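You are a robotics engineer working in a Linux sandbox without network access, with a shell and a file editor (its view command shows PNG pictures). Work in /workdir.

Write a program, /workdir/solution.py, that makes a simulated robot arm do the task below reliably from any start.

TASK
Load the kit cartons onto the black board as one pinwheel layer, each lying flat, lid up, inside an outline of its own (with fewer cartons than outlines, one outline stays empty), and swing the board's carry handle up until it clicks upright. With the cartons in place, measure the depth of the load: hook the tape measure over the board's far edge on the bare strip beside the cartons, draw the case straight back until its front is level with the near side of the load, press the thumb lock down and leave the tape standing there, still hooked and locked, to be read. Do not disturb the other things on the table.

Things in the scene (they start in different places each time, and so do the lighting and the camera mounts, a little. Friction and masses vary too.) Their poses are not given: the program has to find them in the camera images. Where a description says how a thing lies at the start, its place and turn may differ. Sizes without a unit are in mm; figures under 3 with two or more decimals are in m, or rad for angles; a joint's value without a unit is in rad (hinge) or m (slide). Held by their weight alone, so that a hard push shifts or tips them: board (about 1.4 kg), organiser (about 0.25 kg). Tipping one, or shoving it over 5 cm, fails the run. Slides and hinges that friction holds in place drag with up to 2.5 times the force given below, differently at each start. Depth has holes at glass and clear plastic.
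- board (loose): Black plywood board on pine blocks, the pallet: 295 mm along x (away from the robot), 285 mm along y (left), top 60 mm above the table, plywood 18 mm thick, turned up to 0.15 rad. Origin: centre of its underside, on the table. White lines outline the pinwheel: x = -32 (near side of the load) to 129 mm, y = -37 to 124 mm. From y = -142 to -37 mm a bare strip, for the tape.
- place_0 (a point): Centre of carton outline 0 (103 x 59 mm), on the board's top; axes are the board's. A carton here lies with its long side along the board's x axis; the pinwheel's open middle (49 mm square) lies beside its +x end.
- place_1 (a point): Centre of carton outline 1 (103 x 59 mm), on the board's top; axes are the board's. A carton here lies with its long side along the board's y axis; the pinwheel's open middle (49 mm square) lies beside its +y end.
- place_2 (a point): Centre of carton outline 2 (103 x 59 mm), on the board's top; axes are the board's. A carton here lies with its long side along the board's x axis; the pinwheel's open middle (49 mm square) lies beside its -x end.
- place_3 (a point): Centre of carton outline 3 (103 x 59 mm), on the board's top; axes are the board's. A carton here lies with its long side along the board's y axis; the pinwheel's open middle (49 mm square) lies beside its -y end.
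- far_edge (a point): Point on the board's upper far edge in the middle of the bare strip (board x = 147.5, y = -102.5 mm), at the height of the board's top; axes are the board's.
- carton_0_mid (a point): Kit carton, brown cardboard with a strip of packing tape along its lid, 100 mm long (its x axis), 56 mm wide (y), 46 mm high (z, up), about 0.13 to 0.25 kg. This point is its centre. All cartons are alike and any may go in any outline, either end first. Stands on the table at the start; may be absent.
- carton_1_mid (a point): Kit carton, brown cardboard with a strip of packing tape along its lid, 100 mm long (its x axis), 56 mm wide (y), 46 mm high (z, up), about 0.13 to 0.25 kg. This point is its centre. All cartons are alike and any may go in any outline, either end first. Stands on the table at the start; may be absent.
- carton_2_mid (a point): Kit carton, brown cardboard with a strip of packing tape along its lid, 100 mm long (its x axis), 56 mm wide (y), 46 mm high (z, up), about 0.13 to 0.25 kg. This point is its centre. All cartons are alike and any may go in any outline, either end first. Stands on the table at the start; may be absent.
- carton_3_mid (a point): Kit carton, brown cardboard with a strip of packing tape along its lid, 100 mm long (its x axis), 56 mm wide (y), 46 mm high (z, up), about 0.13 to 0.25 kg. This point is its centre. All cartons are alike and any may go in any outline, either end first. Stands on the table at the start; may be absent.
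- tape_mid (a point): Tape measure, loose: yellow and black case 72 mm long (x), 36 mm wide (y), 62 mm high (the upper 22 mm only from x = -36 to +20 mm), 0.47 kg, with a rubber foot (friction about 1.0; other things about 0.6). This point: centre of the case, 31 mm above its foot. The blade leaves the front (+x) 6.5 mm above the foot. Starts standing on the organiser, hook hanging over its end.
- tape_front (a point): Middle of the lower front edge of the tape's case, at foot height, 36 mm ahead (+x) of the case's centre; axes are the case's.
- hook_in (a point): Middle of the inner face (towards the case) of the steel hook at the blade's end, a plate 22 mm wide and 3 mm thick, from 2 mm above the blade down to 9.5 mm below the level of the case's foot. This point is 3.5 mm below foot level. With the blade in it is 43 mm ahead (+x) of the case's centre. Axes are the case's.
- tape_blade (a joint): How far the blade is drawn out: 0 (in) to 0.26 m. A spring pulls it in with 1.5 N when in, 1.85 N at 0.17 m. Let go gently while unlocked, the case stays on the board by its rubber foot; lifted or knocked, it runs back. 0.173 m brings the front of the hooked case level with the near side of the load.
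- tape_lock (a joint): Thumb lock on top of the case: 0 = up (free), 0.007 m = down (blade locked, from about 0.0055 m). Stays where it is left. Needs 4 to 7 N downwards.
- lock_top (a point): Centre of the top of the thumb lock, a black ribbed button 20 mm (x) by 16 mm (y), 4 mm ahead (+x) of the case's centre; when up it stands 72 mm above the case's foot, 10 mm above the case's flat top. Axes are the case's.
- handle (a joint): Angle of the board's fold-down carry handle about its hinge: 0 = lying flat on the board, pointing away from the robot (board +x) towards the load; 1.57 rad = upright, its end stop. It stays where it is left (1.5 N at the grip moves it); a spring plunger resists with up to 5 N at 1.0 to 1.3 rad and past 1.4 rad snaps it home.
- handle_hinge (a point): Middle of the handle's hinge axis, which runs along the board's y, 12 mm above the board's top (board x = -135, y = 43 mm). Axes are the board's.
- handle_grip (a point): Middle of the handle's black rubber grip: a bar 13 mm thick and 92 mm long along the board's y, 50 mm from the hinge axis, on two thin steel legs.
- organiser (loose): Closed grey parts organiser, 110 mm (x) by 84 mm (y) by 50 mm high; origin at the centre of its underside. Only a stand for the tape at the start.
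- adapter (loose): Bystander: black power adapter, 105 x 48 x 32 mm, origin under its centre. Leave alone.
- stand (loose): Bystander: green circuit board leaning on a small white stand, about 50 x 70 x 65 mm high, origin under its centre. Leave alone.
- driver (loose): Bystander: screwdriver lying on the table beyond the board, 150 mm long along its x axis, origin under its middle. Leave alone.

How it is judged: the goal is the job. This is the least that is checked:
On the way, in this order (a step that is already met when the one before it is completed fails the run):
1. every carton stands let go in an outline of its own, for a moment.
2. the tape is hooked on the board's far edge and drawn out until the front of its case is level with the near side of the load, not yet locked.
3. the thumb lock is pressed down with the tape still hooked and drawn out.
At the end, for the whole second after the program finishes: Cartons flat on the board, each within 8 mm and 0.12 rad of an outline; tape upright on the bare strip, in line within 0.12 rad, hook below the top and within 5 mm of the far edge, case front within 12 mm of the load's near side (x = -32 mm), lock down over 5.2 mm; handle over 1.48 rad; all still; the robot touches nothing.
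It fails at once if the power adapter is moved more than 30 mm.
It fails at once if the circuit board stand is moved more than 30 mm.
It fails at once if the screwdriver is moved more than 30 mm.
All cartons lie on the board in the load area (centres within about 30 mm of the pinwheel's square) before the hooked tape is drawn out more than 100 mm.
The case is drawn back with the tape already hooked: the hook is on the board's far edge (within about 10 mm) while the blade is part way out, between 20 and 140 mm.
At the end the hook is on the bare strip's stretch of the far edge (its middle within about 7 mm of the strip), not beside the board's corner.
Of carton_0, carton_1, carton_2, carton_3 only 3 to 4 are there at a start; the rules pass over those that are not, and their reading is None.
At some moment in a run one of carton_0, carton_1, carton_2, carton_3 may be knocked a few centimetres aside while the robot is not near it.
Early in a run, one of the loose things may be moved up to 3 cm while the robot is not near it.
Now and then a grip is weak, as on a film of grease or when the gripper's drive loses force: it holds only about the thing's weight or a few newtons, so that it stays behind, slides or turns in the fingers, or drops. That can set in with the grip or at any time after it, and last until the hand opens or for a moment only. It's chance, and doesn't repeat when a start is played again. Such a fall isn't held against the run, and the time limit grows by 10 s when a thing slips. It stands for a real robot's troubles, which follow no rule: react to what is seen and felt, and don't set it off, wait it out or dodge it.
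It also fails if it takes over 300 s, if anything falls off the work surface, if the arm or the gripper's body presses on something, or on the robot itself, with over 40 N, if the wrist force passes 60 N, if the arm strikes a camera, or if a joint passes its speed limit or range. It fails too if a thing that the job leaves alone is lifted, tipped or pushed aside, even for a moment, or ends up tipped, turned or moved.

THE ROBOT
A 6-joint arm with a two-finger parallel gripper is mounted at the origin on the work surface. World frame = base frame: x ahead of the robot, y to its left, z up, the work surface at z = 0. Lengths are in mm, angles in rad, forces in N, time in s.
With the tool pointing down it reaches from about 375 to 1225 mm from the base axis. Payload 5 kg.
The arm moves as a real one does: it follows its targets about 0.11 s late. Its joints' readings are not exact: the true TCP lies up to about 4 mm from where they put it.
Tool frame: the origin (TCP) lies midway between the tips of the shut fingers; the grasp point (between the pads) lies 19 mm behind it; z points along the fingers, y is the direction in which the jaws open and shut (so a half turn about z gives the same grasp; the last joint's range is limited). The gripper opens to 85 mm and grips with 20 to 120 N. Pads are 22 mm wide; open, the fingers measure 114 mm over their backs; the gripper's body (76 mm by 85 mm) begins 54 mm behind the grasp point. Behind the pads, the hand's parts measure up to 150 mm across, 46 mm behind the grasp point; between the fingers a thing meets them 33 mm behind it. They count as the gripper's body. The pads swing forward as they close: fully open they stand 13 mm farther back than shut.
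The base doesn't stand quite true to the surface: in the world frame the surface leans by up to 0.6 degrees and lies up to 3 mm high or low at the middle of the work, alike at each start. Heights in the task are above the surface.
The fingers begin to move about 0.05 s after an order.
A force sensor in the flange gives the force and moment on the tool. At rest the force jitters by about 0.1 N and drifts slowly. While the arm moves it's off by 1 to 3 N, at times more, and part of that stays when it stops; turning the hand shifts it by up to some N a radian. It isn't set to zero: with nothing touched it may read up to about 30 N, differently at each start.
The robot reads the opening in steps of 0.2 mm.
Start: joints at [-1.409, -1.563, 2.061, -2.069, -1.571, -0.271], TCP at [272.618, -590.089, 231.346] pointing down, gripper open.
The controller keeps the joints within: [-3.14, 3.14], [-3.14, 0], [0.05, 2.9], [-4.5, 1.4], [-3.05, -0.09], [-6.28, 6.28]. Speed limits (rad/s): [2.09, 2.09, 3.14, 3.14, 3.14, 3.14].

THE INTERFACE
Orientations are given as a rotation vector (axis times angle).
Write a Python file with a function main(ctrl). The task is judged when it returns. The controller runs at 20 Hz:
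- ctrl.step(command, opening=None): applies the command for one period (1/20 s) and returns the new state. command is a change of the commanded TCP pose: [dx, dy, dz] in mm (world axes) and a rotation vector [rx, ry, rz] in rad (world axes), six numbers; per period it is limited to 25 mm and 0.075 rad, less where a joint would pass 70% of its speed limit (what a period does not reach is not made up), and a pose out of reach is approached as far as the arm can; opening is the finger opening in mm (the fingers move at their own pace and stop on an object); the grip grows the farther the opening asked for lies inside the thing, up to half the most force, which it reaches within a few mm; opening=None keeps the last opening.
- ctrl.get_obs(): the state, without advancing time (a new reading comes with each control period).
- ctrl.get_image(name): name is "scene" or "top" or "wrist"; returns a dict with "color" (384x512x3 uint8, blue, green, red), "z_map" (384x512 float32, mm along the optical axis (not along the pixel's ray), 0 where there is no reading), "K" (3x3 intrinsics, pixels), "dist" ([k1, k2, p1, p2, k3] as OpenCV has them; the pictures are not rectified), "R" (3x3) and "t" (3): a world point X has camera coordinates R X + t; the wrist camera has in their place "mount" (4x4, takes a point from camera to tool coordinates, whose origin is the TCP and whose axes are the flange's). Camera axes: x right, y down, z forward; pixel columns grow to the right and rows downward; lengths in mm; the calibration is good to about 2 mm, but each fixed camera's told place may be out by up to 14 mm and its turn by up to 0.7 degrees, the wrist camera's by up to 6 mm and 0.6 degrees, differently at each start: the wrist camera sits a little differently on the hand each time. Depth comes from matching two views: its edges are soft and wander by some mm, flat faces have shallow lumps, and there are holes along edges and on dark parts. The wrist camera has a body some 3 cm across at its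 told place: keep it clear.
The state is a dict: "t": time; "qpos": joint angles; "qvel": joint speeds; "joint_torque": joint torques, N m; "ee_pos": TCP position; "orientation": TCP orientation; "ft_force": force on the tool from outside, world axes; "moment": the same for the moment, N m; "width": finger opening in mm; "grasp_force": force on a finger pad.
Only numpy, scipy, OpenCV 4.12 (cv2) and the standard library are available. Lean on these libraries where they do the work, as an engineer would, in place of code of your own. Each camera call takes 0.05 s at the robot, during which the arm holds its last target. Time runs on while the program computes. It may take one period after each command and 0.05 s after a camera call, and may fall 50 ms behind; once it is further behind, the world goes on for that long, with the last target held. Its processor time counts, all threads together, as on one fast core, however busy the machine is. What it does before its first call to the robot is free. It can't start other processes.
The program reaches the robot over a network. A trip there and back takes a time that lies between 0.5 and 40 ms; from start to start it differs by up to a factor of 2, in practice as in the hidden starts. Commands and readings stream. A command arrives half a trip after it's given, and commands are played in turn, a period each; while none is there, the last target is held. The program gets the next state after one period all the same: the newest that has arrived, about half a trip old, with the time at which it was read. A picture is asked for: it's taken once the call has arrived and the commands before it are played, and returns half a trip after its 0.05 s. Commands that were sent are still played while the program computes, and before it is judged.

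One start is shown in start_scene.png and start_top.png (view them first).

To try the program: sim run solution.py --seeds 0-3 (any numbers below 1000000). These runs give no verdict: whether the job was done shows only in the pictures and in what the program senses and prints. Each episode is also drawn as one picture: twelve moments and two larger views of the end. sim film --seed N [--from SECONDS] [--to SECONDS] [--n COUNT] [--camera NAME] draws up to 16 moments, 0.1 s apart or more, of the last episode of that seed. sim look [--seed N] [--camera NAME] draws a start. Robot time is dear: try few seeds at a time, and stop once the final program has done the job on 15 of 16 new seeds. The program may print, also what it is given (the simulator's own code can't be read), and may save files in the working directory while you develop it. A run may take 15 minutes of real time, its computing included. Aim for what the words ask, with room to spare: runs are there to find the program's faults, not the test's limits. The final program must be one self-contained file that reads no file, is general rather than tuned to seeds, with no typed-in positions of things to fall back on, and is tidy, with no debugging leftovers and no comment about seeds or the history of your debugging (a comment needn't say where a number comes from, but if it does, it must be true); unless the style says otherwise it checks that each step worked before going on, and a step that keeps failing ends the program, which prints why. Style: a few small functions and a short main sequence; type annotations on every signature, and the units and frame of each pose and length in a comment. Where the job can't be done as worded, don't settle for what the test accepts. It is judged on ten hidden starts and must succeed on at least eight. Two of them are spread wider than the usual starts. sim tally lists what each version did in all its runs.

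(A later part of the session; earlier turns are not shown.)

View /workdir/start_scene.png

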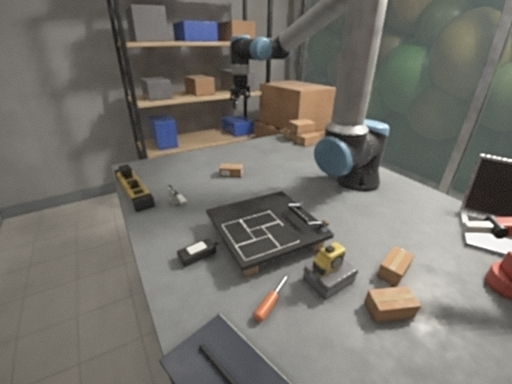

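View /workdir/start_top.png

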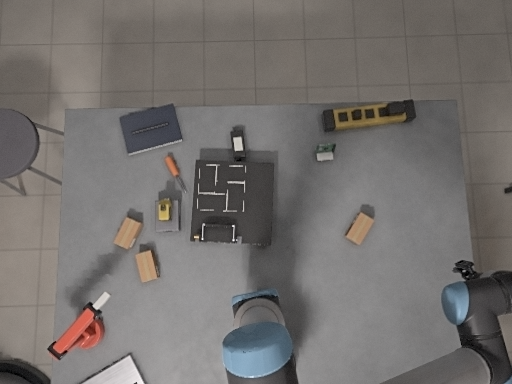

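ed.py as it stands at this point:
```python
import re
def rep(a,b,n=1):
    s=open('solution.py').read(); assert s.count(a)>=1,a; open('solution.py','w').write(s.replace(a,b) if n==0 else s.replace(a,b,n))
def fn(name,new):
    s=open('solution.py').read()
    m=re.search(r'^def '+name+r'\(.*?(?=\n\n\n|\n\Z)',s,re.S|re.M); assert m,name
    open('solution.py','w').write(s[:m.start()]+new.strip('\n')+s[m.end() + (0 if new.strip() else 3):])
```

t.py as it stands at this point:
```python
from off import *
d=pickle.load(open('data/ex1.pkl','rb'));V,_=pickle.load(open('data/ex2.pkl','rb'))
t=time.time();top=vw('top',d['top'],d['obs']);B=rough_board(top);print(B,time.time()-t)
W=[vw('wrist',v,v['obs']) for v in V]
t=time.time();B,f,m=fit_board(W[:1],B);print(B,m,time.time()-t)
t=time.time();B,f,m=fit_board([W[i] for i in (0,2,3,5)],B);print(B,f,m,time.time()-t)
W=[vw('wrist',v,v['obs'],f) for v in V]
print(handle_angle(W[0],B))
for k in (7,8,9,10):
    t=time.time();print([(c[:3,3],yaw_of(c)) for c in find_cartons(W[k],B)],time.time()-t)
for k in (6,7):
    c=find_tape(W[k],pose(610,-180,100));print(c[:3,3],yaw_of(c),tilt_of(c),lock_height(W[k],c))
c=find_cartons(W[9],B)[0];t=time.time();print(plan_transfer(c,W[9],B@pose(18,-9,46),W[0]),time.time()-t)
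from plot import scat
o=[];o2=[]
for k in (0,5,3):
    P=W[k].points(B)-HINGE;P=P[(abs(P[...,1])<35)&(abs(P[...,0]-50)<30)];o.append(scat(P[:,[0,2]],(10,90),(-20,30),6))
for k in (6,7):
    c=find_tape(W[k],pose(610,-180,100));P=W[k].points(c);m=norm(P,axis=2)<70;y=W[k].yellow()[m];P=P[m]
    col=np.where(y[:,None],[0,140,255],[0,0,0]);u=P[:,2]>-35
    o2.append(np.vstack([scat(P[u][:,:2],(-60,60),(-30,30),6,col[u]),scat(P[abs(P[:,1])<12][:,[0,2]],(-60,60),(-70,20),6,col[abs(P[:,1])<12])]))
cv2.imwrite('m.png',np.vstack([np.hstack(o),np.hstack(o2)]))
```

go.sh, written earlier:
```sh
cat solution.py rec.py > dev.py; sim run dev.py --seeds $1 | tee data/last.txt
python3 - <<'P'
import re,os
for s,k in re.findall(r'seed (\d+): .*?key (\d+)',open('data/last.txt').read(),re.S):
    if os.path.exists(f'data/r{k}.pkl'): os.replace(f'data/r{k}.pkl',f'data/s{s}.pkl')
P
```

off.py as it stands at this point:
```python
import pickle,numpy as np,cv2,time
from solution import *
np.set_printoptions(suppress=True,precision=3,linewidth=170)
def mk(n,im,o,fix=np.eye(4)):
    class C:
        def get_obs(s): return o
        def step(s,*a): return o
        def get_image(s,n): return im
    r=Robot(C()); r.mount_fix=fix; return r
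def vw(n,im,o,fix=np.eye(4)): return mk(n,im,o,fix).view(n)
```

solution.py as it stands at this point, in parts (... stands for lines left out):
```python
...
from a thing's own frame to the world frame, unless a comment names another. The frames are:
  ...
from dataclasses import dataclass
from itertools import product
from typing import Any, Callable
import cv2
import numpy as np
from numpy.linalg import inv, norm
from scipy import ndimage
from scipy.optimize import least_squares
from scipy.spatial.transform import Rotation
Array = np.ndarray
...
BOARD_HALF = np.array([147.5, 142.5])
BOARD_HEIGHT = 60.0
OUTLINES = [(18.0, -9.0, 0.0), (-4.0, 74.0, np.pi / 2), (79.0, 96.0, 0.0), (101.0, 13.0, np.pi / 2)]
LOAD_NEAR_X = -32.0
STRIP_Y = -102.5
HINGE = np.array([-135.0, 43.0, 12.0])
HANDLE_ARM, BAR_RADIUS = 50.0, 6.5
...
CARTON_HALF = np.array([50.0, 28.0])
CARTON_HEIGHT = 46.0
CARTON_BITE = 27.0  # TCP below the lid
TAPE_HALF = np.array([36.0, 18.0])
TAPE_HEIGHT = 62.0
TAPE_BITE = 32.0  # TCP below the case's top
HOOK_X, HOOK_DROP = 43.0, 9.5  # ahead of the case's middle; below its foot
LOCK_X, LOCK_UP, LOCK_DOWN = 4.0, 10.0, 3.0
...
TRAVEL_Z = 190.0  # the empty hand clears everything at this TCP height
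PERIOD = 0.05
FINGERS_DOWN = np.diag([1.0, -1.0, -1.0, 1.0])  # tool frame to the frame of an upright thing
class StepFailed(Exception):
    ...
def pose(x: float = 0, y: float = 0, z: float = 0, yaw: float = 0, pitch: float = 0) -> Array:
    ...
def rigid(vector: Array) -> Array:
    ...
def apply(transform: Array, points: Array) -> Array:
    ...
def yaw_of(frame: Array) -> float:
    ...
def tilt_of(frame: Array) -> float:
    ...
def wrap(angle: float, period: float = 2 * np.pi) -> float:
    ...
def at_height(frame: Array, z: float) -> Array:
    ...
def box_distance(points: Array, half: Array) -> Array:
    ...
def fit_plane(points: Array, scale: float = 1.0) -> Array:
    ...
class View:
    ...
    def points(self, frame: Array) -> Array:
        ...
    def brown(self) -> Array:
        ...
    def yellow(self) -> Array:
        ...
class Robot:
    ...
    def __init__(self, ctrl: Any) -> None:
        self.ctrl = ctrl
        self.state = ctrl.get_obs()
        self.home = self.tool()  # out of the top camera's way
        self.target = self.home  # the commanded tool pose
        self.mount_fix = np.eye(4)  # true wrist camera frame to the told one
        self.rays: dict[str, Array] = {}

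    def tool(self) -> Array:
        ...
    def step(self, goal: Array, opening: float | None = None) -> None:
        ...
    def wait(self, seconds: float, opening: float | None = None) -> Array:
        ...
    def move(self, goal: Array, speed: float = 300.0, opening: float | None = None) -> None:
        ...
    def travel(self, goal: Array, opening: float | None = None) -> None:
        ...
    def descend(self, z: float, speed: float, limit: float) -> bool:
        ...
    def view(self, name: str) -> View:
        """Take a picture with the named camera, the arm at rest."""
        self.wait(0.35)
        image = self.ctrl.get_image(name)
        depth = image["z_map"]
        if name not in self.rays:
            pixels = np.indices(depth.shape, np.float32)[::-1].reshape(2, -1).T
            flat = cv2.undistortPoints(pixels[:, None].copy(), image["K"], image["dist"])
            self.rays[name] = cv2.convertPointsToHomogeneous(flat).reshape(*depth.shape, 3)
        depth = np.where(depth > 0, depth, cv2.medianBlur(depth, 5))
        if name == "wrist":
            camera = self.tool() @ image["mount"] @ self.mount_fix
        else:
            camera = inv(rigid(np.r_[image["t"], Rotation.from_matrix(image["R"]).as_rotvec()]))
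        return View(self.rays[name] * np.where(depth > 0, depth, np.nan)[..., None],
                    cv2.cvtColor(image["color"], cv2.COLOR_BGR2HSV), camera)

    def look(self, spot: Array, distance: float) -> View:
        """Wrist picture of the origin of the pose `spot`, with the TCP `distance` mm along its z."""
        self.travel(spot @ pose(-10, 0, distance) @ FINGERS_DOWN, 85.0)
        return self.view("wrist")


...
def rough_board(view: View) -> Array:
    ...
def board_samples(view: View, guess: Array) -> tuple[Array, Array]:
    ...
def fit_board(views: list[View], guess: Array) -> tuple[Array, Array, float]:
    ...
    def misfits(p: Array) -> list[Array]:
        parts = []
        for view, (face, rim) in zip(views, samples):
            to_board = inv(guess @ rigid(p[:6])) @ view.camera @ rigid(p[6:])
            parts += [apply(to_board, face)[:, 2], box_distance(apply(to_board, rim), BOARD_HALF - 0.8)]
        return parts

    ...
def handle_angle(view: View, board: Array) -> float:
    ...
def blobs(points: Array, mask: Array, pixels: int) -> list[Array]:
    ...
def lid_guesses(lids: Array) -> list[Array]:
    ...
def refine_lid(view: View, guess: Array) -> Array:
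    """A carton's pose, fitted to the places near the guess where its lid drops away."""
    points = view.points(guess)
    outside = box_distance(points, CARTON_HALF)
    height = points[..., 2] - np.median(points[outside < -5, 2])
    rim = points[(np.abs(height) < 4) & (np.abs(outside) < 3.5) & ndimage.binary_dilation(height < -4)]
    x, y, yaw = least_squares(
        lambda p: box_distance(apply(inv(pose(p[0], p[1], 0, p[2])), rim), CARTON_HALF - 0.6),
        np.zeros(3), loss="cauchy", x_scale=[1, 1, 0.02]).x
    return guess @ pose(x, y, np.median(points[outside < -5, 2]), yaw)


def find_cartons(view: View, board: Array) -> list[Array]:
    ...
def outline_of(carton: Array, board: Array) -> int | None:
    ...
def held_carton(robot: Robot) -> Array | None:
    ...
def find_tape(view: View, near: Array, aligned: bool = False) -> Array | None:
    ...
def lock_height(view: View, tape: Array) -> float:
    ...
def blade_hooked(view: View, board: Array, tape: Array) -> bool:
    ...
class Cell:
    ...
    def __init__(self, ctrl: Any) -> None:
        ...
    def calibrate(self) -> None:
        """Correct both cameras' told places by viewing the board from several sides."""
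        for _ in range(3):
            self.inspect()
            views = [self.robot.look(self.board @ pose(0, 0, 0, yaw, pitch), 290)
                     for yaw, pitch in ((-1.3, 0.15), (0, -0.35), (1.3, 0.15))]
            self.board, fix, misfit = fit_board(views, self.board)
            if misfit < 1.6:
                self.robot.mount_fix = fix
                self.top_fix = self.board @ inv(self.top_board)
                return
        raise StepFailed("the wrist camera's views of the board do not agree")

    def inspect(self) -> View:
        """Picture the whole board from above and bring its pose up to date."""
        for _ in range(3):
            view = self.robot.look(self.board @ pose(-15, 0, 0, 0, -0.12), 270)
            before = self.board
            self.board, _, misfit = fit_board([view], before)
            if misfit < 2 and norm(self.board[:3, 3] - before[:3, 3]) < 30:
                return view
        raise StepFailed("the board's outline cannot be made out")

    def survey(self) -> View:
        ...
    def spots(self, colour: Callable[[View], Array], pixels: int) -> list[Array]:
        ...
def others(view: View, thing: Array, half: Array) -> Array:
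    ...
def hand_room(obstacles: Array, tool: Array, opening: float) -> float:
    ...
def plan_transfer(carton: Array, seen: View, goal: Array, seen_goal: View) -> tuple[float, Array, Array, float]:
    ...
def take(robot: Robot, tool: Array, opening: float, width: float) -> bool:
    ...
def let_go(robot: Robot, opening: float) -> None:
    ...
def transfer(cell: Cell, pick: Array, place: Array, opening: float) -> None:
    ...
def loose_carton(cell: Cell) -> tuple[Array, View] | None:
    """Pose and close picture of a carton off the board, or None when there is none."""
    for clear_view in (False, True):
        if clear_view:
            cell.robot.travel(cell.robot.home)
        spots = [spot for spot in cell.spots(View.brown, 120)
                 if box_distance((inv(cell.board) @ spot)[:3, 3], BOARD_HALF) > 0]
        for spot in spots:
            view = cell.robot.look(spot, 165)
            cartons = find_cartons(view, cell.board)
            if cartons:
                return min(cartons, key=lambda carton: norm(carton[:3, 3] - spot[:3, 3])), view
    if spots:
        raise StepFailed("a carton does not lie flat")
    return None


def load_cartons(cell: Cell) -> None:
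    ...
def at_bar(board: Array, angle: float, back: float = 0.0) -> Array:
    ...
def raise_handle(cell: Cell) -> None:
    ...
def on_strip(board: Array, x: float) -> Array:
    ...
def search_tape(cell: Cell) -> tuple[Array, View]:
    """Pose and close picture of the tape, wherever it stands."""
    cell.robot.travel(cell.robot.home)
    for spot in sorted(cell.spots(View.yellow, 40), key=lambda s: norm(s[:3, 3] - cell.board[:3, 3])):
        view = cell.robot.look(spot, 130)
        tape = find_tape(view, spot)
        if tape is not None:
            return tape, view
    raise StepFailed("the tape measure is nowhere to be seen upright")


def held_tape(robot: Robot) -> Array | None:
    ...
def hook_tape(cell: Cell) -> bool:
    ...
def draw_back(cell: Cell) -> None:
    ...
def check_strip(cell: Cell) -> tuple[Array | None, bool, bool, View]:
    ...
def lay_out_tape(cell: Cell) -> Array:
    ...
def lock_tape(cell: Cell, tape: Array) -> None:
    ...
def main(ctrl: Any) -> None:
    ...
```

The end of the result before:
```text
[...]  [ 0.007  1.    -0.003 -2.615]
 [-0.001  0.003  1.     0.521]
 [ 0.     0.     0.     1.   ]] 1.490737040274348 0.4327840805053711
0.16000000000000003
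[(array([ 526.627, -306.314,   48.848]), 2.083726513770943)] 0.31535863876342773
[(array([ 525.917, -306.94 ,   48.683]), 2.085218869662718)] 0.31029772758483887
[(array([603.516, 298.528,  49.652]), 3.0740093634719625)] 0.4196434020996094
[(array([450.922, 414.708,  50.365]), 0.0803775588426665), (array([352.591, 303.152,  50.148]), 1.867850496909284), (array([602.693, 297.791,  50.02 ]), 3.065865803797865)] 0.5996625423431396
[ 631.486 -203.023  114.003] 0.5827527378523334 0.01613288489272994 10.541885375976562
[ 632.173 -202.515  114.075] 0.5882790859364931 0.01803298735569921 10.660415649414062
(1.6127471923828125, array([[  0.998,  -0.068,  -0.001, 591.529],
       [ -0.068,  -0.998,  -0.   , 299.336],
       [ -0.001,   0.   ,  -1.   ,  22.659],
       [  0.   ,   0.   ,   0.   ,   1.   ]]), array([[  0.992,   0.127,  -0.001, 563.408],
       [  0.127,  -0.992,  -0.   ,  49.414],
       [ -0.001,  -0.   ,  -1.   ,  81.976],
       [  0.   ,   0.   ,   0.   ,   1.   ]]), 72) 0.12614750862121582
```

```bash
cd /workdir; cat > e.py <<'E'
from ed import *
fn('others','''
def others(view: View, thing: Array, half: Array) -> Array:
    """World points (mm) of a wrist picture without the hand, the given thing and the smear along edges."""
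    depth = np.nan_to_num(view.local[..., 2])
    smear = ndimage.morphological_gradient(depth, 3) > 6
    hand = ndimage.maximum_filter((depth > 0) & (depth < 175), 15)
    points = view.points(thing)
    return apply(thing, points[(box_distance(points, half) > 3) & ~smear & ~hand][::3])
''')
E
python3 e.py; python3 t.py | tail -8; bash go.sh 1
```

```text
[ 632.173 -202.515  114.075] 0.5882790859364931 0.01803298735569921 10.660415649414062
(14.897697448730469, array([[  0.998,  -0.068,  -0.001, 603.501],
       [ -0.068,  -0.998,  -0.   , 298.526],
       [ -0.001,   0.   ,  -1.   ,  22.652],
       [  0.   ,   0.   ,   0.   ,   1.   ]]), array([[  0.992,   0.127,  -0.001, 575.31 ],
       [  0.127,  -0.992,  -0.   ,  50.938],
       [ -0.001,  -0.   ,  -1.   ,  81.969],
       [  0.   ,   0.   ,   0.   ,   1.   ]]), 72) 0.2289290428161621
seed 1: ran (32.52 s, 0.79 s of it while the program computed)
  peaks (forces smoothed over 0.04 s; joint_speed as a share of its limit): {'wrist_N': 0.73, 'joint_speed': 0.37}
  printed:
    key 17627
    stopped: the wrist camera's views of the board do not agree
seed 1 drawn, picture: /workdir/pics/film_3_1.png
1 run
```

```bash
cd /workdir; cat > sheet.py <<'E'
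import pickle,cv2,numpy as np,sys
log,ims=pickle.load(open(f'data/s{sys.argv[1]}.pkl','rb'))
t0,t1=float(sys.argv[2]),float(sys.argv[3])
L=[]
for k,(n,im,o) in enumerate(ims):
    if t0<=o['t']<=t1:
        c=im['color'].copy();cv2.putText(c,f"{k} t={o['t']:.1f} w={o['width']:.0f}",(5,22),0,.8,(0,0,255),2);L.append(c)
w=4 if len(L)<=16 else 6
while len(L)%w: L.append(L[0]*0)
m=np.vstack([np.hstack(L[i:i+w]) for i in range(0,len(L),w)]);s=min(1,1800/m.shape[1])
cv2.imwrite('m.png',cv2.resize(m,None,fx=s,fy=s,interpolation=cv2.INTER_AREA))
E
python3 sheet.py 1 0 15
cat > t2.py <<'E'
from off import *
log,ims=pickle.load(open('data/s1.pkl','rb'))
B=rough_board(vw(*ims[0]));B,_,m=fit_board([vw(*ims[1])],B);print(m)
for a in (2,6,10):
  W=[vw(*i) for i in ims[a:a+3]]
  B2,f,m=fit_board(W,B);print(B2[:3,3],yaw_of(B2),f[:3,3],m)
  for w in W:
    face,rim=board_samples(w,B);M=inv(B2)@w.camera@f
    print(np.percentile(apply(M,face)[:,2],[15,50,85]),np.percentile(box_distance(apply(M,rim),BOARD_HALF-.8),[15,50,85]))
E
python3 t2.py
```

View /workdir/m.png

```text
1.3503237201120897
[555.996  57.853  65.057] 0.13457823015589637 [ 4.191 -1.758 -1.223] 1.7264900087766868
[-1.106 -0.129  0.753] [-2.426 -0.601  0.62 ]
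[-0.969 -0.114  0.724] [-1.617 -0.567  0.402]
[-0.626  0.229  1.235] [-1.905 -0.614  1.102]
[556.554  57.399  62.757] 0.1319544432158312 [ 2.962 -2.396  0.998] 1.6007351472921072
[-1.22  -0.232  0.606] [-1.732 -0.511  1.033]
[-0.905 -0.005  0.775] [-2.369 -0.84   0.256]
[-0.683  0.267  1.191] [-2.062 -0.755  0.645]
[556.222  56.915  63.611] 0.12898970399903784 [ 3.576 -2.206  0.134] 1.8822933888915543
[-1.234 -0.171  0.74 ] [-2.083 -0.765  0.748]
[-0.963 -0.095  0.774] [-2.053 -0.732  0.528]
[-0.541  0.243  1.069] [-2.473 -1.006  0.393]
```

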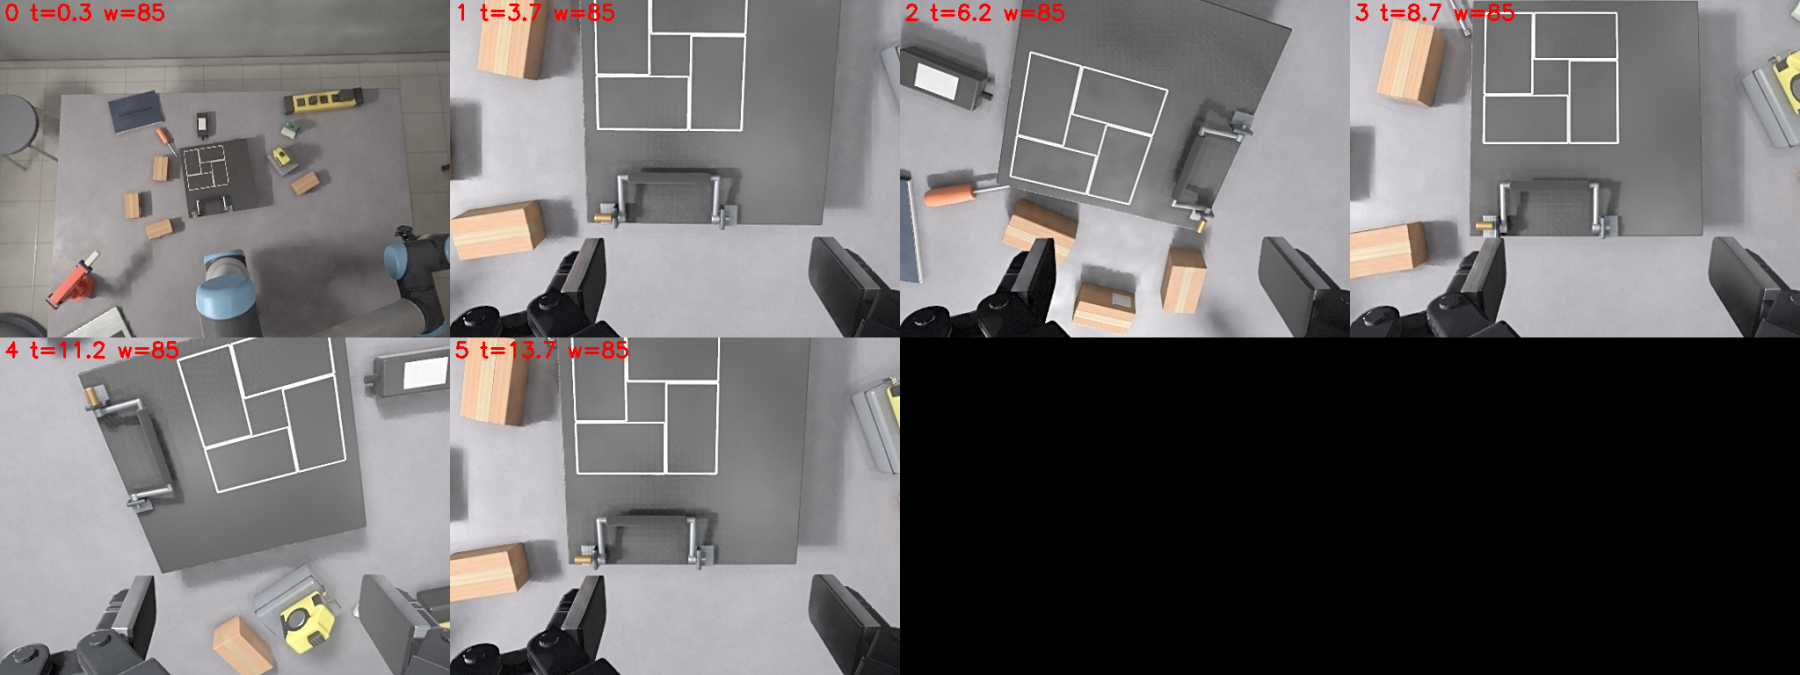

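```bash
cd /workdir; cat > e.py <<'E'
from ed import *
rep('''        """Wrist picture of the origin of the pose `spot`, with the TCP `distance` mm along its z."""
        self.travel(spot @ pose(-10, 0, distance) @ FINGERS_DOWN, 85.0)
''','''        """Wrist picture of the origin of the pose `spot` from `distance` mm, the hand along its z."""
        aim = apply(self.mount, distance * np.array([0, -0.08, 1]))  # tool frame; above the fingers in the picture
        self.travel(spot @ FINGERS_DOWN @ pose(*-aim), 85.0)
''')
rep('''        self.mount_fix = np.eye(4)  # true wrist camera frame to the told one
''','''        self.mount = ctrl.get_image("wrist")["mount"]  # the wrist camera's pose in the tool frame
''')
rep('image["mount"] @ self.mount_fix','self.mount')
rep('self.robot.mount_fix = fix','self.robot.mount = self.robot.mount @ fix')
rep('yaw, pitch), 290)','yaw, pitch), 450)')
rep('pose(-15, 0, 0, 0, -0.12), 270)','pose(pitch=-0.15), 430)')
rep('((-1.3, 0.15), (0, -0.35), (1.3, 0.15))','((-1.4, 0), (0, -0.4), (1.4, 0))')
rep('look(spot, 165)','look(spot, 320)');rep('look(spot, 130)','look(spot, 270)')
rep('BOARD_HALF - 0.8','BOARD_HALF - 1.5');rep('CARTON_HALF - 0.6','CARTON_HALF - 1.1')
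rep('misfit < 1.6:','misfit < 2.2:');rep('misfit < 2 and','misfit < 2.5 and')
rep('''            if misfit < 2.2''','''            print("DBG cal", self.board[:3, 3].round(1), fix[:3, 3].round(1), misfit)
            if misfit < 2.2''')
E
python3 e.py
python3 - <<'E'
s=open('/workdir/off.py').read()
s=s.replace("def get_image(s,n): return im","def get_image(s,n): return {'mount':np.eye(4),**im}").replace("r.mount_fix=fix","r.mount=r.mount@fix")
open('/workdir/off.py','w').write(s)
E
bash go.sh 1
```

```text
seed 1: ran (124.17 s, 4.89 s of it while the program computed)
  peaks (forces smoothed over 0.04 s; joint_speed as a share of its limit): {'wrist_N': 46.43, 'joint_speed': 0.42}
  printed:
    key 17627
    DBG cal [556.6  57.4  60.5] [ 3.9 -3.3  3.1] 1.4277118619615605
    DBG 13.4 [556.5  57.3  60.5] []
    DBG room 16.0 72
    DBG held (array([ 0.6,  0. , 26. ]), 0.002) [ 0.5 -0.  26. ]
    DBG held (array([ 0.5,  0. , 26. ]), 0.001)
    DBG set down True 0.5
    DBG 30.6 [557.2  57.3  60.4] [([16.7, -9.7, 46.2], 0.011)]
    DBG room 31.3 72
    missed a carton
    DBG 40.8 [556.9  57.1  60.4] [([17.3, -9.1, 46.3], -0.004)]
    DBG room 30.7 72
    missed a carton
    DBG 50.8 [556.7  57.8  60.5] [([17.3, -9.8, 46.1], -0.006)]
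    DBG room 31.0 72
    missed a carton
    DBG 61.0 [556.8  57.7  60.5] [([17.0, -9.5, 46.2], -0.006)]
    DBG room 31.0 72
    missed a carton
    DBG 71.7 [556.8  57.1  60.5] [([17.5, -9.0, 46.2], -0.006)]
    DBG room 31.0 72
    missed a carton
    DBG 82.6 [556.8  57.8  60.4] [([17.5, -9.7, 46.2], -0.005)]
    DBG room 30.9 72
    missed a carton
    DBG 93.5 [556.7  57.6  60.5] [([17.2, -9.6, 46.2], -0.005)]
    DBG room 31.0 72
    missed a carton
    DBG 104.3 [556.9  57.4  60.4] [([17.1, -9.2, 46.3], -0.001)]
    DBG room 31.3 72
    missed a carton
    DBG 114.3 [556.8  57.8  60.5] [([17.2, -9.9, 46.1], -0.003)]
    DBG room 30.8 72
    missed a carton
    stopped: the cartons would not stay in their outlines
seed 1 drawn, picture: /workdir/pics/film_4_1.png
1 run
```

```bash
cd /workdir; cat > lg.py <<'E'
import pickle,numpy as np,sys
np.set_printoptions(suppress=True,precision=1,linewidth=170)
log,ims=pickle.load(open(f'data/s{sys.argv[1]}.pkl','rb'))
st=int(sys.argv[4]) if len(sys.argv)>4 else 1
for o,op in [l for l in log if float(sys.argv[2])<=l[0]['t']<=float(sys.argv[3])][::st]: print(f"{o['t']:.2f}",o['ee_pos'],o['ft_force'],o['moment']*1000,round(o['width'],1),round(o['grasp_force'],1),op)
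E
python3 lg.py 1 17.5 21.5 2; echo; python3 lg.py 1 26.3 28.3; echo; python3 lg.py 1 35.5 38.5; python3 sheet.py 1 0 42
```

View /workdir/m.png

```text
17.50 [603.4 298.8  62.3] [ 3.7 -8.  -5.3] [  -9.6   39.3 -106.2] 71.9 0.0 None
17.60 [603.4 298.8  62.3] [ 3.6 -8.1 -5. ] [  -7.4   49.8 -103.7] 71.9 0.0 None
17.70 [603.5 298.9  61.5] [ 3.7 -7.4 -5.2] [  -1.3   46.2 -104.2] 71.9 0.0 None
17.80 [603.5 298.9  58.6] [ 3.1 -7.7 -4.4] [  -0.4   32.3 -104.9] 71.9 0.0 None
17.90 [603.5 298.9  55.1] [ 3.7 -7.8 -4.9] [ -11.7   47.5 -103.6] 71.9 0.0 None
18.00 [603.4 298.8  51.6] [ 3.2 -8.  -4.7] [ -12.7   42.7 -105.9] 71.9 0.0 None
18.10 [603.4 298.8  48.1] [ 4.1 -8.2 -4.9] [  -9.5   47.3 -109. ] 71.9 0.0 None
18.20 [603.4 298.8  44.6] [ 3.9 -8.5 -4.5] [ -13.    43.4 -114. ] 71.9 0.0 None
18.30 [603.4 298.9  41.1] [ 3.9 -8.  -5. ] [ -11.9   42.1 -108.2] 71.9 0.0 None
18.40 [603.4 298.8  37.6] [ 3.8 -8.3 -4.9] [  -9.1   51.6 -101.9] 71.9 0.0 None
18.50 [603.4 298.9  34.1] [ 2.9 -7.9 -4.6] [  -7.4   48.1 -103.9] 71.9 0.0 None
18.60 [603.4 298.8  30.6] [ 3.3 -8.  -5. ] [ -11.2   45.3 -106.6] 71.9 0.0 None
18.70 [603.4 298.9  27.1] [ 3.7 -8.1 -4.7] [  -7.    50.3 -101.5] 71.9 0.0 None
18.80 [603.4 298.8  23.6] [ 3.9 -8.  -5.1] [  -3.3   45.1 -100.2] 71.9 0.0 None
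18.90 [603.3 298.8  20.9] [ 3.4 -8.7 -4.9] [ -18.6   49.3 -113.1] 71.9 0.0 None
19.00 [603.4 298.8  20.3] [ 3.6 -8.6 -4.9] [ -18.1   38.9 -115.6] 71.9 0.0 41.0
19.10 [603.4 298.8  20.3] [ 3.6 -8.5 -4.9] [ -15.3   42.9 -107.8] 65.0 0.0 41.0
19.20 [603.7 299.   20.6] [ 0.8 -6.7  3.9] [ 486.   875.1 -109.2] 55.1 66.1 41.0
19.30 [603.7 299.   20.6] [ 2.2 -7.7  0.3] [ 151.2  439.5 -114.1] 55.1 65.3 41.0
19.40 [603.7 299.   20.6] [ 2.4 -7.7  0.3] [ 148.9  441.  -114.1] 55.1 65.3 41.0
19.50 [603.7 299.   20.6] [ 2.2 -7.7  0.4] [ 154.9  438.8 -121.4] 55.1 65.3 41.0
19.60 [603.7 299.   20.6] [ 2.3 -7.7  0.4] [ 155.9  441.6 -117.7] 55.1 65.3 None
19.70 [603.7 299.   20.6] [ 2.4 -7.8  0.3] [ 153.   437.6 -110.5] 55.1 65.3 None
19.80 [603.7 299.   20.6] [ 2.4 -7.8  0.4] [ 158.4  437.  -118.5] 55.1 65.3 None
19.90 [603.7 299.   20.6] [ 2.2 -7.7  0.1] [ 148.   438.7 -115.2] 55.1 65.3 None
20.09 [603.7 299.   20.6] [ 4.9 -7.  -5. ] [ 320.7 -236.2 -114.9] 55.1 64.9 None
20.19 [603.1 298.8  22. ] [ 3.1 -7.9 -7.9] [ -20.9   57.4 -112. ] 55.1 64.5 None
20.29 [603.  298.7  28.4] [ 3.4 -7.7 -9.2] [ -11.3   68.7 -104.9] 55.1 64.5 None
20.39 [603.1 298.8  39.7] [ 3.7 -8.5 -8.3] [  -9.    61.7 -104.1] 55.1 64.5 None
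20.49 [603.2 298.8  54.8] [ 3.4 -8.1 -8.9] [ -13.1   69.3 -114. ] 55.1 64.5 None
20.59 [603.3 298.8  72.4] [ 3.  -9.2 -8.1] [  -9.5   55.8 -104.5] 55.1 64.5 None
20.69 [603.4 298.8  91.1] [ 3.  -8.4 -7. ] [ -11.3   50.7 -107.1] 55.1 64.5 None
20.79 [603.4 298.9 109.9] [ 3.1 -7.6 -6.7] [  -4.9   51.5 -102.8] 55.1 64.5 None
20.89 [603.5 298.9 127.2] [  2.8 -10.   -7.5] [ -10.    56.7 -106.9] 55.1 64.5 None
20.99 [603.5 298.9 142.1] [ 3.6 -7.9 -7.7] [  -8.5   57.4 -107.1] 55.1 64.5 None
21.09 [603.5 298.9 153. ] [ 3.6 -8.6 -7. ] [  -9.8   58.3 -113.1] 55.1 64.5 None
21.19 [603.5 298.9 158.9] [ 4.  -7.9 -7.4] [  -1.8   56.  -100.8] 55.1 64.5 None
21.29 [603.4 298.9 160.3] [ 3.6 -7.6 -7.7] [  -6.7   63.1 -104.2] 55.1 64.5 None
21.39 [603.3 298.8 160.4] [ 3.3 -7.8 -7.8] [  -6.6   56.3 -104.7] 55.1 64.5 None

26.33 [575.3  50.6  89.6] [ 3.9 -7.2 -7.2] [  -7.5   52.6 -106.1] 55.1 64.4 None
26.38 [575.3  50.6  88.5] [ 3.1 -7.3 -7.2] [ -13.9   57.2 -113.7] 55.1 64.4 None
26.43 [575.3  50.6  87.5] [ 3.2 -8.  -7.5] [ -26.6   49.7 -117.9] 55.1 64.4 None
26.48 [575.3  50.6  86.4] [ 3.2 -7.3 -7.8] [ -17.    51.2 -115.4] 55.1 64.4 None
26.53 [575.3  50.6  85.8] [ 3.  -8.  -7.8] [ -17.    58.1 -117. ] 55.1 64.4 None
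26.58 [575.3  50.6  85.5] [ 3.4 -7.6 -7.5] [ -23.6   57.8 -115.8] 55.1 64.4 None
26.63 [575.3  50.6  85.4] [ 3.2 -7.5 -7.2] [ -22.4   62.2 -111.9] 55.1 64.4 None
26.68 [575.3  50.6  85.4] [ 3.4 -7.5 -7. ] [ -19.7   46.8 -115.7] 55.1 64.4 None
26.73 [575.3  50.6  85.4] [ 3.3 -7.6 -7.1] [ -22.3   49.6 -117.2] 55.1 64.4 None
26.78 [575.3  50.6  85.4] [ 3.3 -7.5 -7.2] [ -21.8   49.  -113.5] 55.1 64.4 None
26.83 [575.3  50.6  85.4] [ 3.3 -7.5 -7.2] [ -20.6   53.9 -116. ] 55.1 64.4 None
26.88 [575.3  50.6  85.4] [ 3.3 -7.7 -7.2] [ -18.3   52.1 -113.7] 55.1 64.4 None
26.93 [575.3  50.6  85.4] [ 3.3 -7.7 -7.1] [ -22.8   49.5 -114.1] 55.1 64.4 None
26.98 [575.3  50.6  85.4] [ 3.3 -7.6 -7.1] [ -23.4   55.9 -114.6] 55.1 64.4 None
27.03 [575.3  50.6  85.4] [ 3.3 -7.4 -6.9] [ -21.8   48.  -114.6] 55.1 64.4 None
27.08 [575.4  50.6  85.2] [ 3.4 -7.9 -6.9] [ -21.2   48.5 -115.5] 55.1 64.4 None
27.13 [575.4  50.6  84.9] [ 3.5 -8.  -7.1] [ -24.4   56.2 -122.6] 55.1 64.4 None
27.18 [575.3  50.6  84.5] [ 3.1 -7.9 -7.2] [ -20.8   54.6 -122.4] 55.1 64.4 None
27.23 [575.3  50.6  84.2] [ 3.4 -7.8 -7.2] [ -21.2   65.9 -125.1] 55.1 64.4 None
27.28 [575.3  50.6  83.8] [ 3.1 -7.7 -7.5] [ -18.7   70.  -125. ] 55.1 64.4 None
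27.33 [575.3  50.6  83.4] [ 3.4 -7.6 -7.3] [ -21.3   60.1 -118.5] 55.1 64.4 None
27.38 [575.3  50.6  83. ] [ 3.2 -7.1 -7.3] [  -9.8   59.3 -111.2] 55.1 64.4 None
27.43 [575.3  50.6  82.6] [ 3.1 -7.2 -7.4] [ -12.2   54.6 -113.3] 55.1 64.4 None
27.48 [575.3  50.6  82.2] [ 3.1 -7.7 -7.4] [  -9.8   66.4 -117.5] 55.1 64.4 None
27.53 [575.3  50.6  81.8] [ 3.  -7.4 -7.2] [ -21.1   52.9 -113. ] 55.1 64.4 None
27.58 [575.3  50.6  81.4] [ 2.9 -7.3 -7.2] [ -23.3   56.2 -113.7] 55.1 64.4 None
27.63 [575.3  50.6  81. ] [ 3.2 -7.4 -7.3] [ -19.9   58.  -120.2] 55.1 64.4 None
27.68 [575.3  50.6  80.6] [ 3.1 -7.7 -6.7] [ -22.8   53.6 -122.3] 55.1 64.4 None
27.73 [575.3  50.6  80.2] [ 3.1 -7.4 -7. ] [ -18.    48.5 -107.6] 55.1 64.4 None
27.78 [575.4  50.6  80. ] [-11.9  -6.5  18.3] [ 589.1 4252.6  -74.9] 55.1 67.3 None
27.83 [575.5  50.6  79.9] [-21.5  -5.8  33.9] [ 887.2 6970.3  -94.1] 55.1 69.1 None
27.88 [575.5  50.6  79.9] [-18.2  -6.   31.4] [ 850.9 6101.1  -84.3] 55.1 69.3 64.0
27.93 [575.6  50.6  80.1] [ 4.9 -7.2 -5.4] [ -82.  -304.8 -101.2] 55.5 31.8 64.0
27.98 [575.5  50.6  80. ] [ 3.3 -7.2 -4.9] [ -24.8   58.1 -110.6] 61.9 0.0 64.0
28.03 [575.5  50.6  80. ] [ 3.4 -7.1 -4.8] [ -19.2   52.5 -109. ] 63.9 0.0 64.0
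28.08 [575.5  50.6  80. ] [ 3.5 -7.  -4.9] [ -26.6   51.9 -109.6] 63.9 0.0 64.0
28.13 [575.5  50.6  80. ] [ 3.5 -7.1 -5. ] [ -17.5   56.9 -111.6] 63.9 0.0 64.0
28.18 [575.5  50.6  80. ] [ 3.5 -7.2 -4.9] [ -12.8   49.2 -103.5] 63.9 0.0 64.0
28.23 [575.5  50.6  80. ] [ 3.5 -7.1 -5. ] [ -18.3   59.  -113.3] 63.9 0.0 64.0
28.28 [575.5  50.6  80. ] [ 3.6 -7.1 -4.9] [ -18.8   65.1 -112. ] 63.9 0.0 64.0

35.50 [ 524.3 -310.5  242.4] [  2.7 -12.1  -5.6] [27.7 -0.7 -6.2] 71.9 0.0 None
35.55 [ 524.3 -310.5  241. ] [  2.1 -11.5  -5.7] [ 21.8   4.8 -11.4] 71.9 0.0 None
35.60 [ 524.3 -310.5  240.5] [  2.1 -11.8  -5.1] [23.7 -0.3 -6.7] 71.9 0.0 None
35.65 [ 524.3 -310.5  240.3] [  2.  -11.8  -5.2] [26.7 -7.5 -2.3] 71.9 0.0 None
35.70 [ 524.4 -310.6  240.3] [  2.2 -11.6  -5. ] [16.  -4.1 -0.8] 71.9 0.0 None
35.75 [ 524.4 -310.6  240.3] [  2.1 -11.5  -4.9] [18.3  5.3 -4.6] 71.9 0.0 None
35.80 [ 524.4 -310.6  240.3] [  2.  -11.4  -4.9] [ 15.2  -5.2 -11.3] 71.9 0.0 None
35.85 [ 524.4 -310.6  240.2] [  2.1 -11.3  -4.6] [25.8 -1.8 -1.6] 71.9 0.0 None
35.90 [ 524.4 -310.6  239.5] [  2.  -11.6  -4.1] [10.6 -6.9 -5.6] 71.9 0.0 None
35.95 [ 524.4 -310.6  238.2] [  1.9 -11.6  -3.8] [15.3 -7.9 -4.6] 71.9 0.0 None
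36.00 [ 524.4 -310.6  236.6] [  1.5 -11.7  -4.6] [ 19.4   0.  -12.5] 71.9 0.0 None
36.05 [ 524.4 -310.6  234.9] [  2.1 -11.5  -4.7] [13.3  5.3 -3.8] 71.9 0.0 None
36.10 [ 524.4 -310.6  233.1] [  1.7 -11.4  -5.4] [32.8  1.1 -4.4] 71.9 0.0 None
36.15 [ 524.4 -310.6  231.4] [  1.7 -11.5  -5.4] [21.3 -0.  -9.3] 71.9 0.0 None
36.20 [ 524.4 -310.6  229.6] [  1.6 -11.2  -5.1] [19.3  2.  -5.6] 71.9 0.0 None
36.25 [ 524.4 -310.6  227.9] [  1.5 -11.3  -4.9] [ 23.5  -0.  -17.1] 71.9 0.0 None
36.30 [ 524.4 -310.6  226.1] [  1.8 -11.4  -4.9] [ 24.8  -2.3 -13.4] 71.9 0.0 None
36.35 [ 524.4 -310.6  224.4] [  2.6 -11.8  -4.8] [21.  -7.8  0.9] 71.9 0.0 None
36.40 [ 524.4 -310.6  222.6] [  2.4 -12.2  -4.7] [25.2  0.9 -9.7] 71.9 0.0 None
36.45 [ 524.4 -310.6  220.9] [  1.9 -11.8  -4.4] [13.7 -1.3 -8.6] 71.9 0.0 None
36.50 [ 524.4 -310.6  219.1] [  2.4 -11.6  -5.6] [32.  -5.1  2.7] 71.9 0.0 None
36.55 [ 524.4 -310.6  217.4] [  2.3 -11.2  -5.5] [27.8  0.2 -8.1] 71.9 0.0 None
36.60 [ 524.4 -310.6  215.6] [  2.  -11.9  -4.7] [18.1  2.1 -0.1] 71.9 0.0 None
36.65 [ 524.4 -310.6  213.9] [  1.9 -11.6  -4.8] [18.  -4.3 -5.3] 71.9 0.0 None
36.70 [ 524.4 -310.6  212.1] [  2.1 -11.9  -4. ] [13.5 -6.1 -2.5] 71.9 0.0 None
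36.75 [ 524.4 -310.6  210.4] [  2.2 -11.5  -4.7] [17.1 -0.7 -4.3] 71.9 0.0 None
36.80 [ 524.4 -310.6  208.6] [  1.7 -11.6  -5.8] [24.2  6.6 -5.6] 71.9 0.0 None
36.85 [ 524.4 -310.6  206.9] [  1.8 -11.6  -5.1] [21.9  4.3 -6.1] 71.9 0.0 None
36.90 [ 524.4 -310.6  205.1] [  1.8 -12.1  -4.8] [13.9  3.6 -8.2] 71.9 0.0 None
36.95 [ 524.4 -310.6  203.4] [  2.2 -11.8  -4.4] [11.9 -7.3  0.8] 71.9 0.0 None
37.00 [ 524.4 -310.6  201.6] [  2.1 -12.   -4.4] [13.3 -2.8 -9.8] 71.9 0.0 None
37.05 [ 524.4 -310.6  200. ] [  1.8 -12.   -5. ] [11.2 -4.1 -2.6] 71.9 0.0 None
37.10 [ 524.3 -310.5  198.9] [  1.9 -11.3  -5.1] [24.5  6.  -6.6] 71.9 0.0 None
37.15 [ 524.3 -310.5  198.5] [  2.4 -11.4  -5.3] [23.9  3.3 -6.1] 71.9 0.0 None
37.20 [ 524.3 -310.5  198.3] [  2.4 -11.4  -5.3] [25.7 -4.5  0.3] 71.9 0.0 41.0
37.25 [ 524.4 -310.6  198.3] [  2.2 -11.4  -5.2] [23.   8.4 -2.5] 71.5 0.0 41.0
37.30 [ 524.4 -310.6  198.3] [  2.1 -11.5  -5.3] [16.2 -0.8 -0.6] 65.0 0.0 41.0
37.35 [ 524.4 -310.6  198.3] [  2.3 -11.5  -5.1] [25.3  3.7 -2.1] 57.7 0.0 41.0
37.40 [ 524.4 -310.6  198.3] [  2.4 -11.5  -5.2] [31.7 -4.9 -3.9] 50.4 0.0 41.0
37.45 [ 524.4 -310.6  198.3] [  2.2 -11.5  -5.3] [21.6 -1.9 -3.8] 42.8 0.0 41.0
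37.50 [ 524.4 -310.6  198.3] [  2.2 -11.3  -5.2] [25.7 -3.1 -0.7] 41.1 0.0 41.0
37.55 [ 524.4 -310.6  198.3] [  2.2 -11.4  -5.2] [28.4 -5.9 -7.4] 41.1 0.0 41.0
37.60 [ 524.4 -310.6  198.3] [  2.3 -11.5  -5.2] [21.1 -0.3 -3. ] 41.1 0.0 41.0
37.65 [ 524.4 -310.6  198.3] [  2.3 -11.5  -5.2] [25.5  0.7 -3.9] 41.1 0.0 41.0
37.70 [ 524.4 -310.6  198.3] [  2.2 -11.5  -5.1] [31.1 -0.6  1.5] 41.1 0.0 41.0
37.75 [ 524.4 -310.6  198.3] [  2.2 -11.6  -5.3] [23.4  3.8 -0.3] 41.1 0.0 41.0
37.80 [ 524.4 -310.6  198.3] [  2.3 -11.3  -5.1] [18.8  4.9 -3.3] 41.1 0.0 72
37.85 [ 524.4 -310.6  198.3] [  2.2 -11.5  -5.2] [36.6 -8.3 -2.7] 41.5 0.0 72
37.90 [ 524.4 -310.6  198.3] [  2.1 -11.4  -5.2] [27.6  2.7  3.1] 48.2 0.0 72
37.95 [ 524.4 -310.6  198.3] [  2.2 -11.4  -5.1] [29.6  5.4 -1.5] 55.5 0.0 72
38.00 [ 524.4 -310.6  198.3] [  2.4 -11.3  -5.2] [30.2 -6.7 -6.6] 62.6 0.0 72
38.05 [ 524.4 -310.6  198.3] [  2.5 -11.3  -5. ] [32.1 -2.9 -7.1] 69.7 0.0 72
38.10 [ 524.4 -310.6  198.3] [  2.3 -11.4  -5.2] [27.5 -1.  -2. ] 71.9 0.0 72
38.15 [ 524.4 -310.6  198.3] [  2.4 -11.3  -5.2] [ 25.2   2.4 -10.8] 71.9 0.0 72
38.20 [ 524.4 -310.6  198.3] [  2.4 -11.4  -5.3] [30.7 -2.  -0.8] 71.9 0.0 72
38.25 [ 524.4 -310.6  198.3] [  2.3 -11.5  -5.1] [28.4 -7.6  1.2] 71.9 0.0 72
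38.30 [ 524.4 -310.6  198.3] [  2.1 -11.3  -5.2] [22.  -1.  -2.4] 71.9 0.0 None
38.35 [ 524.4 -310.6  198.3] [  2.5 -11.6  -5.4] [28.4 -4.6 -1.3] 71.9 0.0 None
38.40 [ 524.3 -310.5  198.8] [  2.2 -11.9  -6. ] [28.1 -0.5 -5.2] 71.9 0.0 None
38.45 [ 524.3 -310.5  200.1] [  2.1 -10.8  -6.2] [38.7  8.2 -0.6] 71.9 0.0 None
38.50 [ 524.2 -310.5  202.6] [  2.4 -11.4  -6.2] [30.5  9.6 -0.2] 71.9 0.0 None
```

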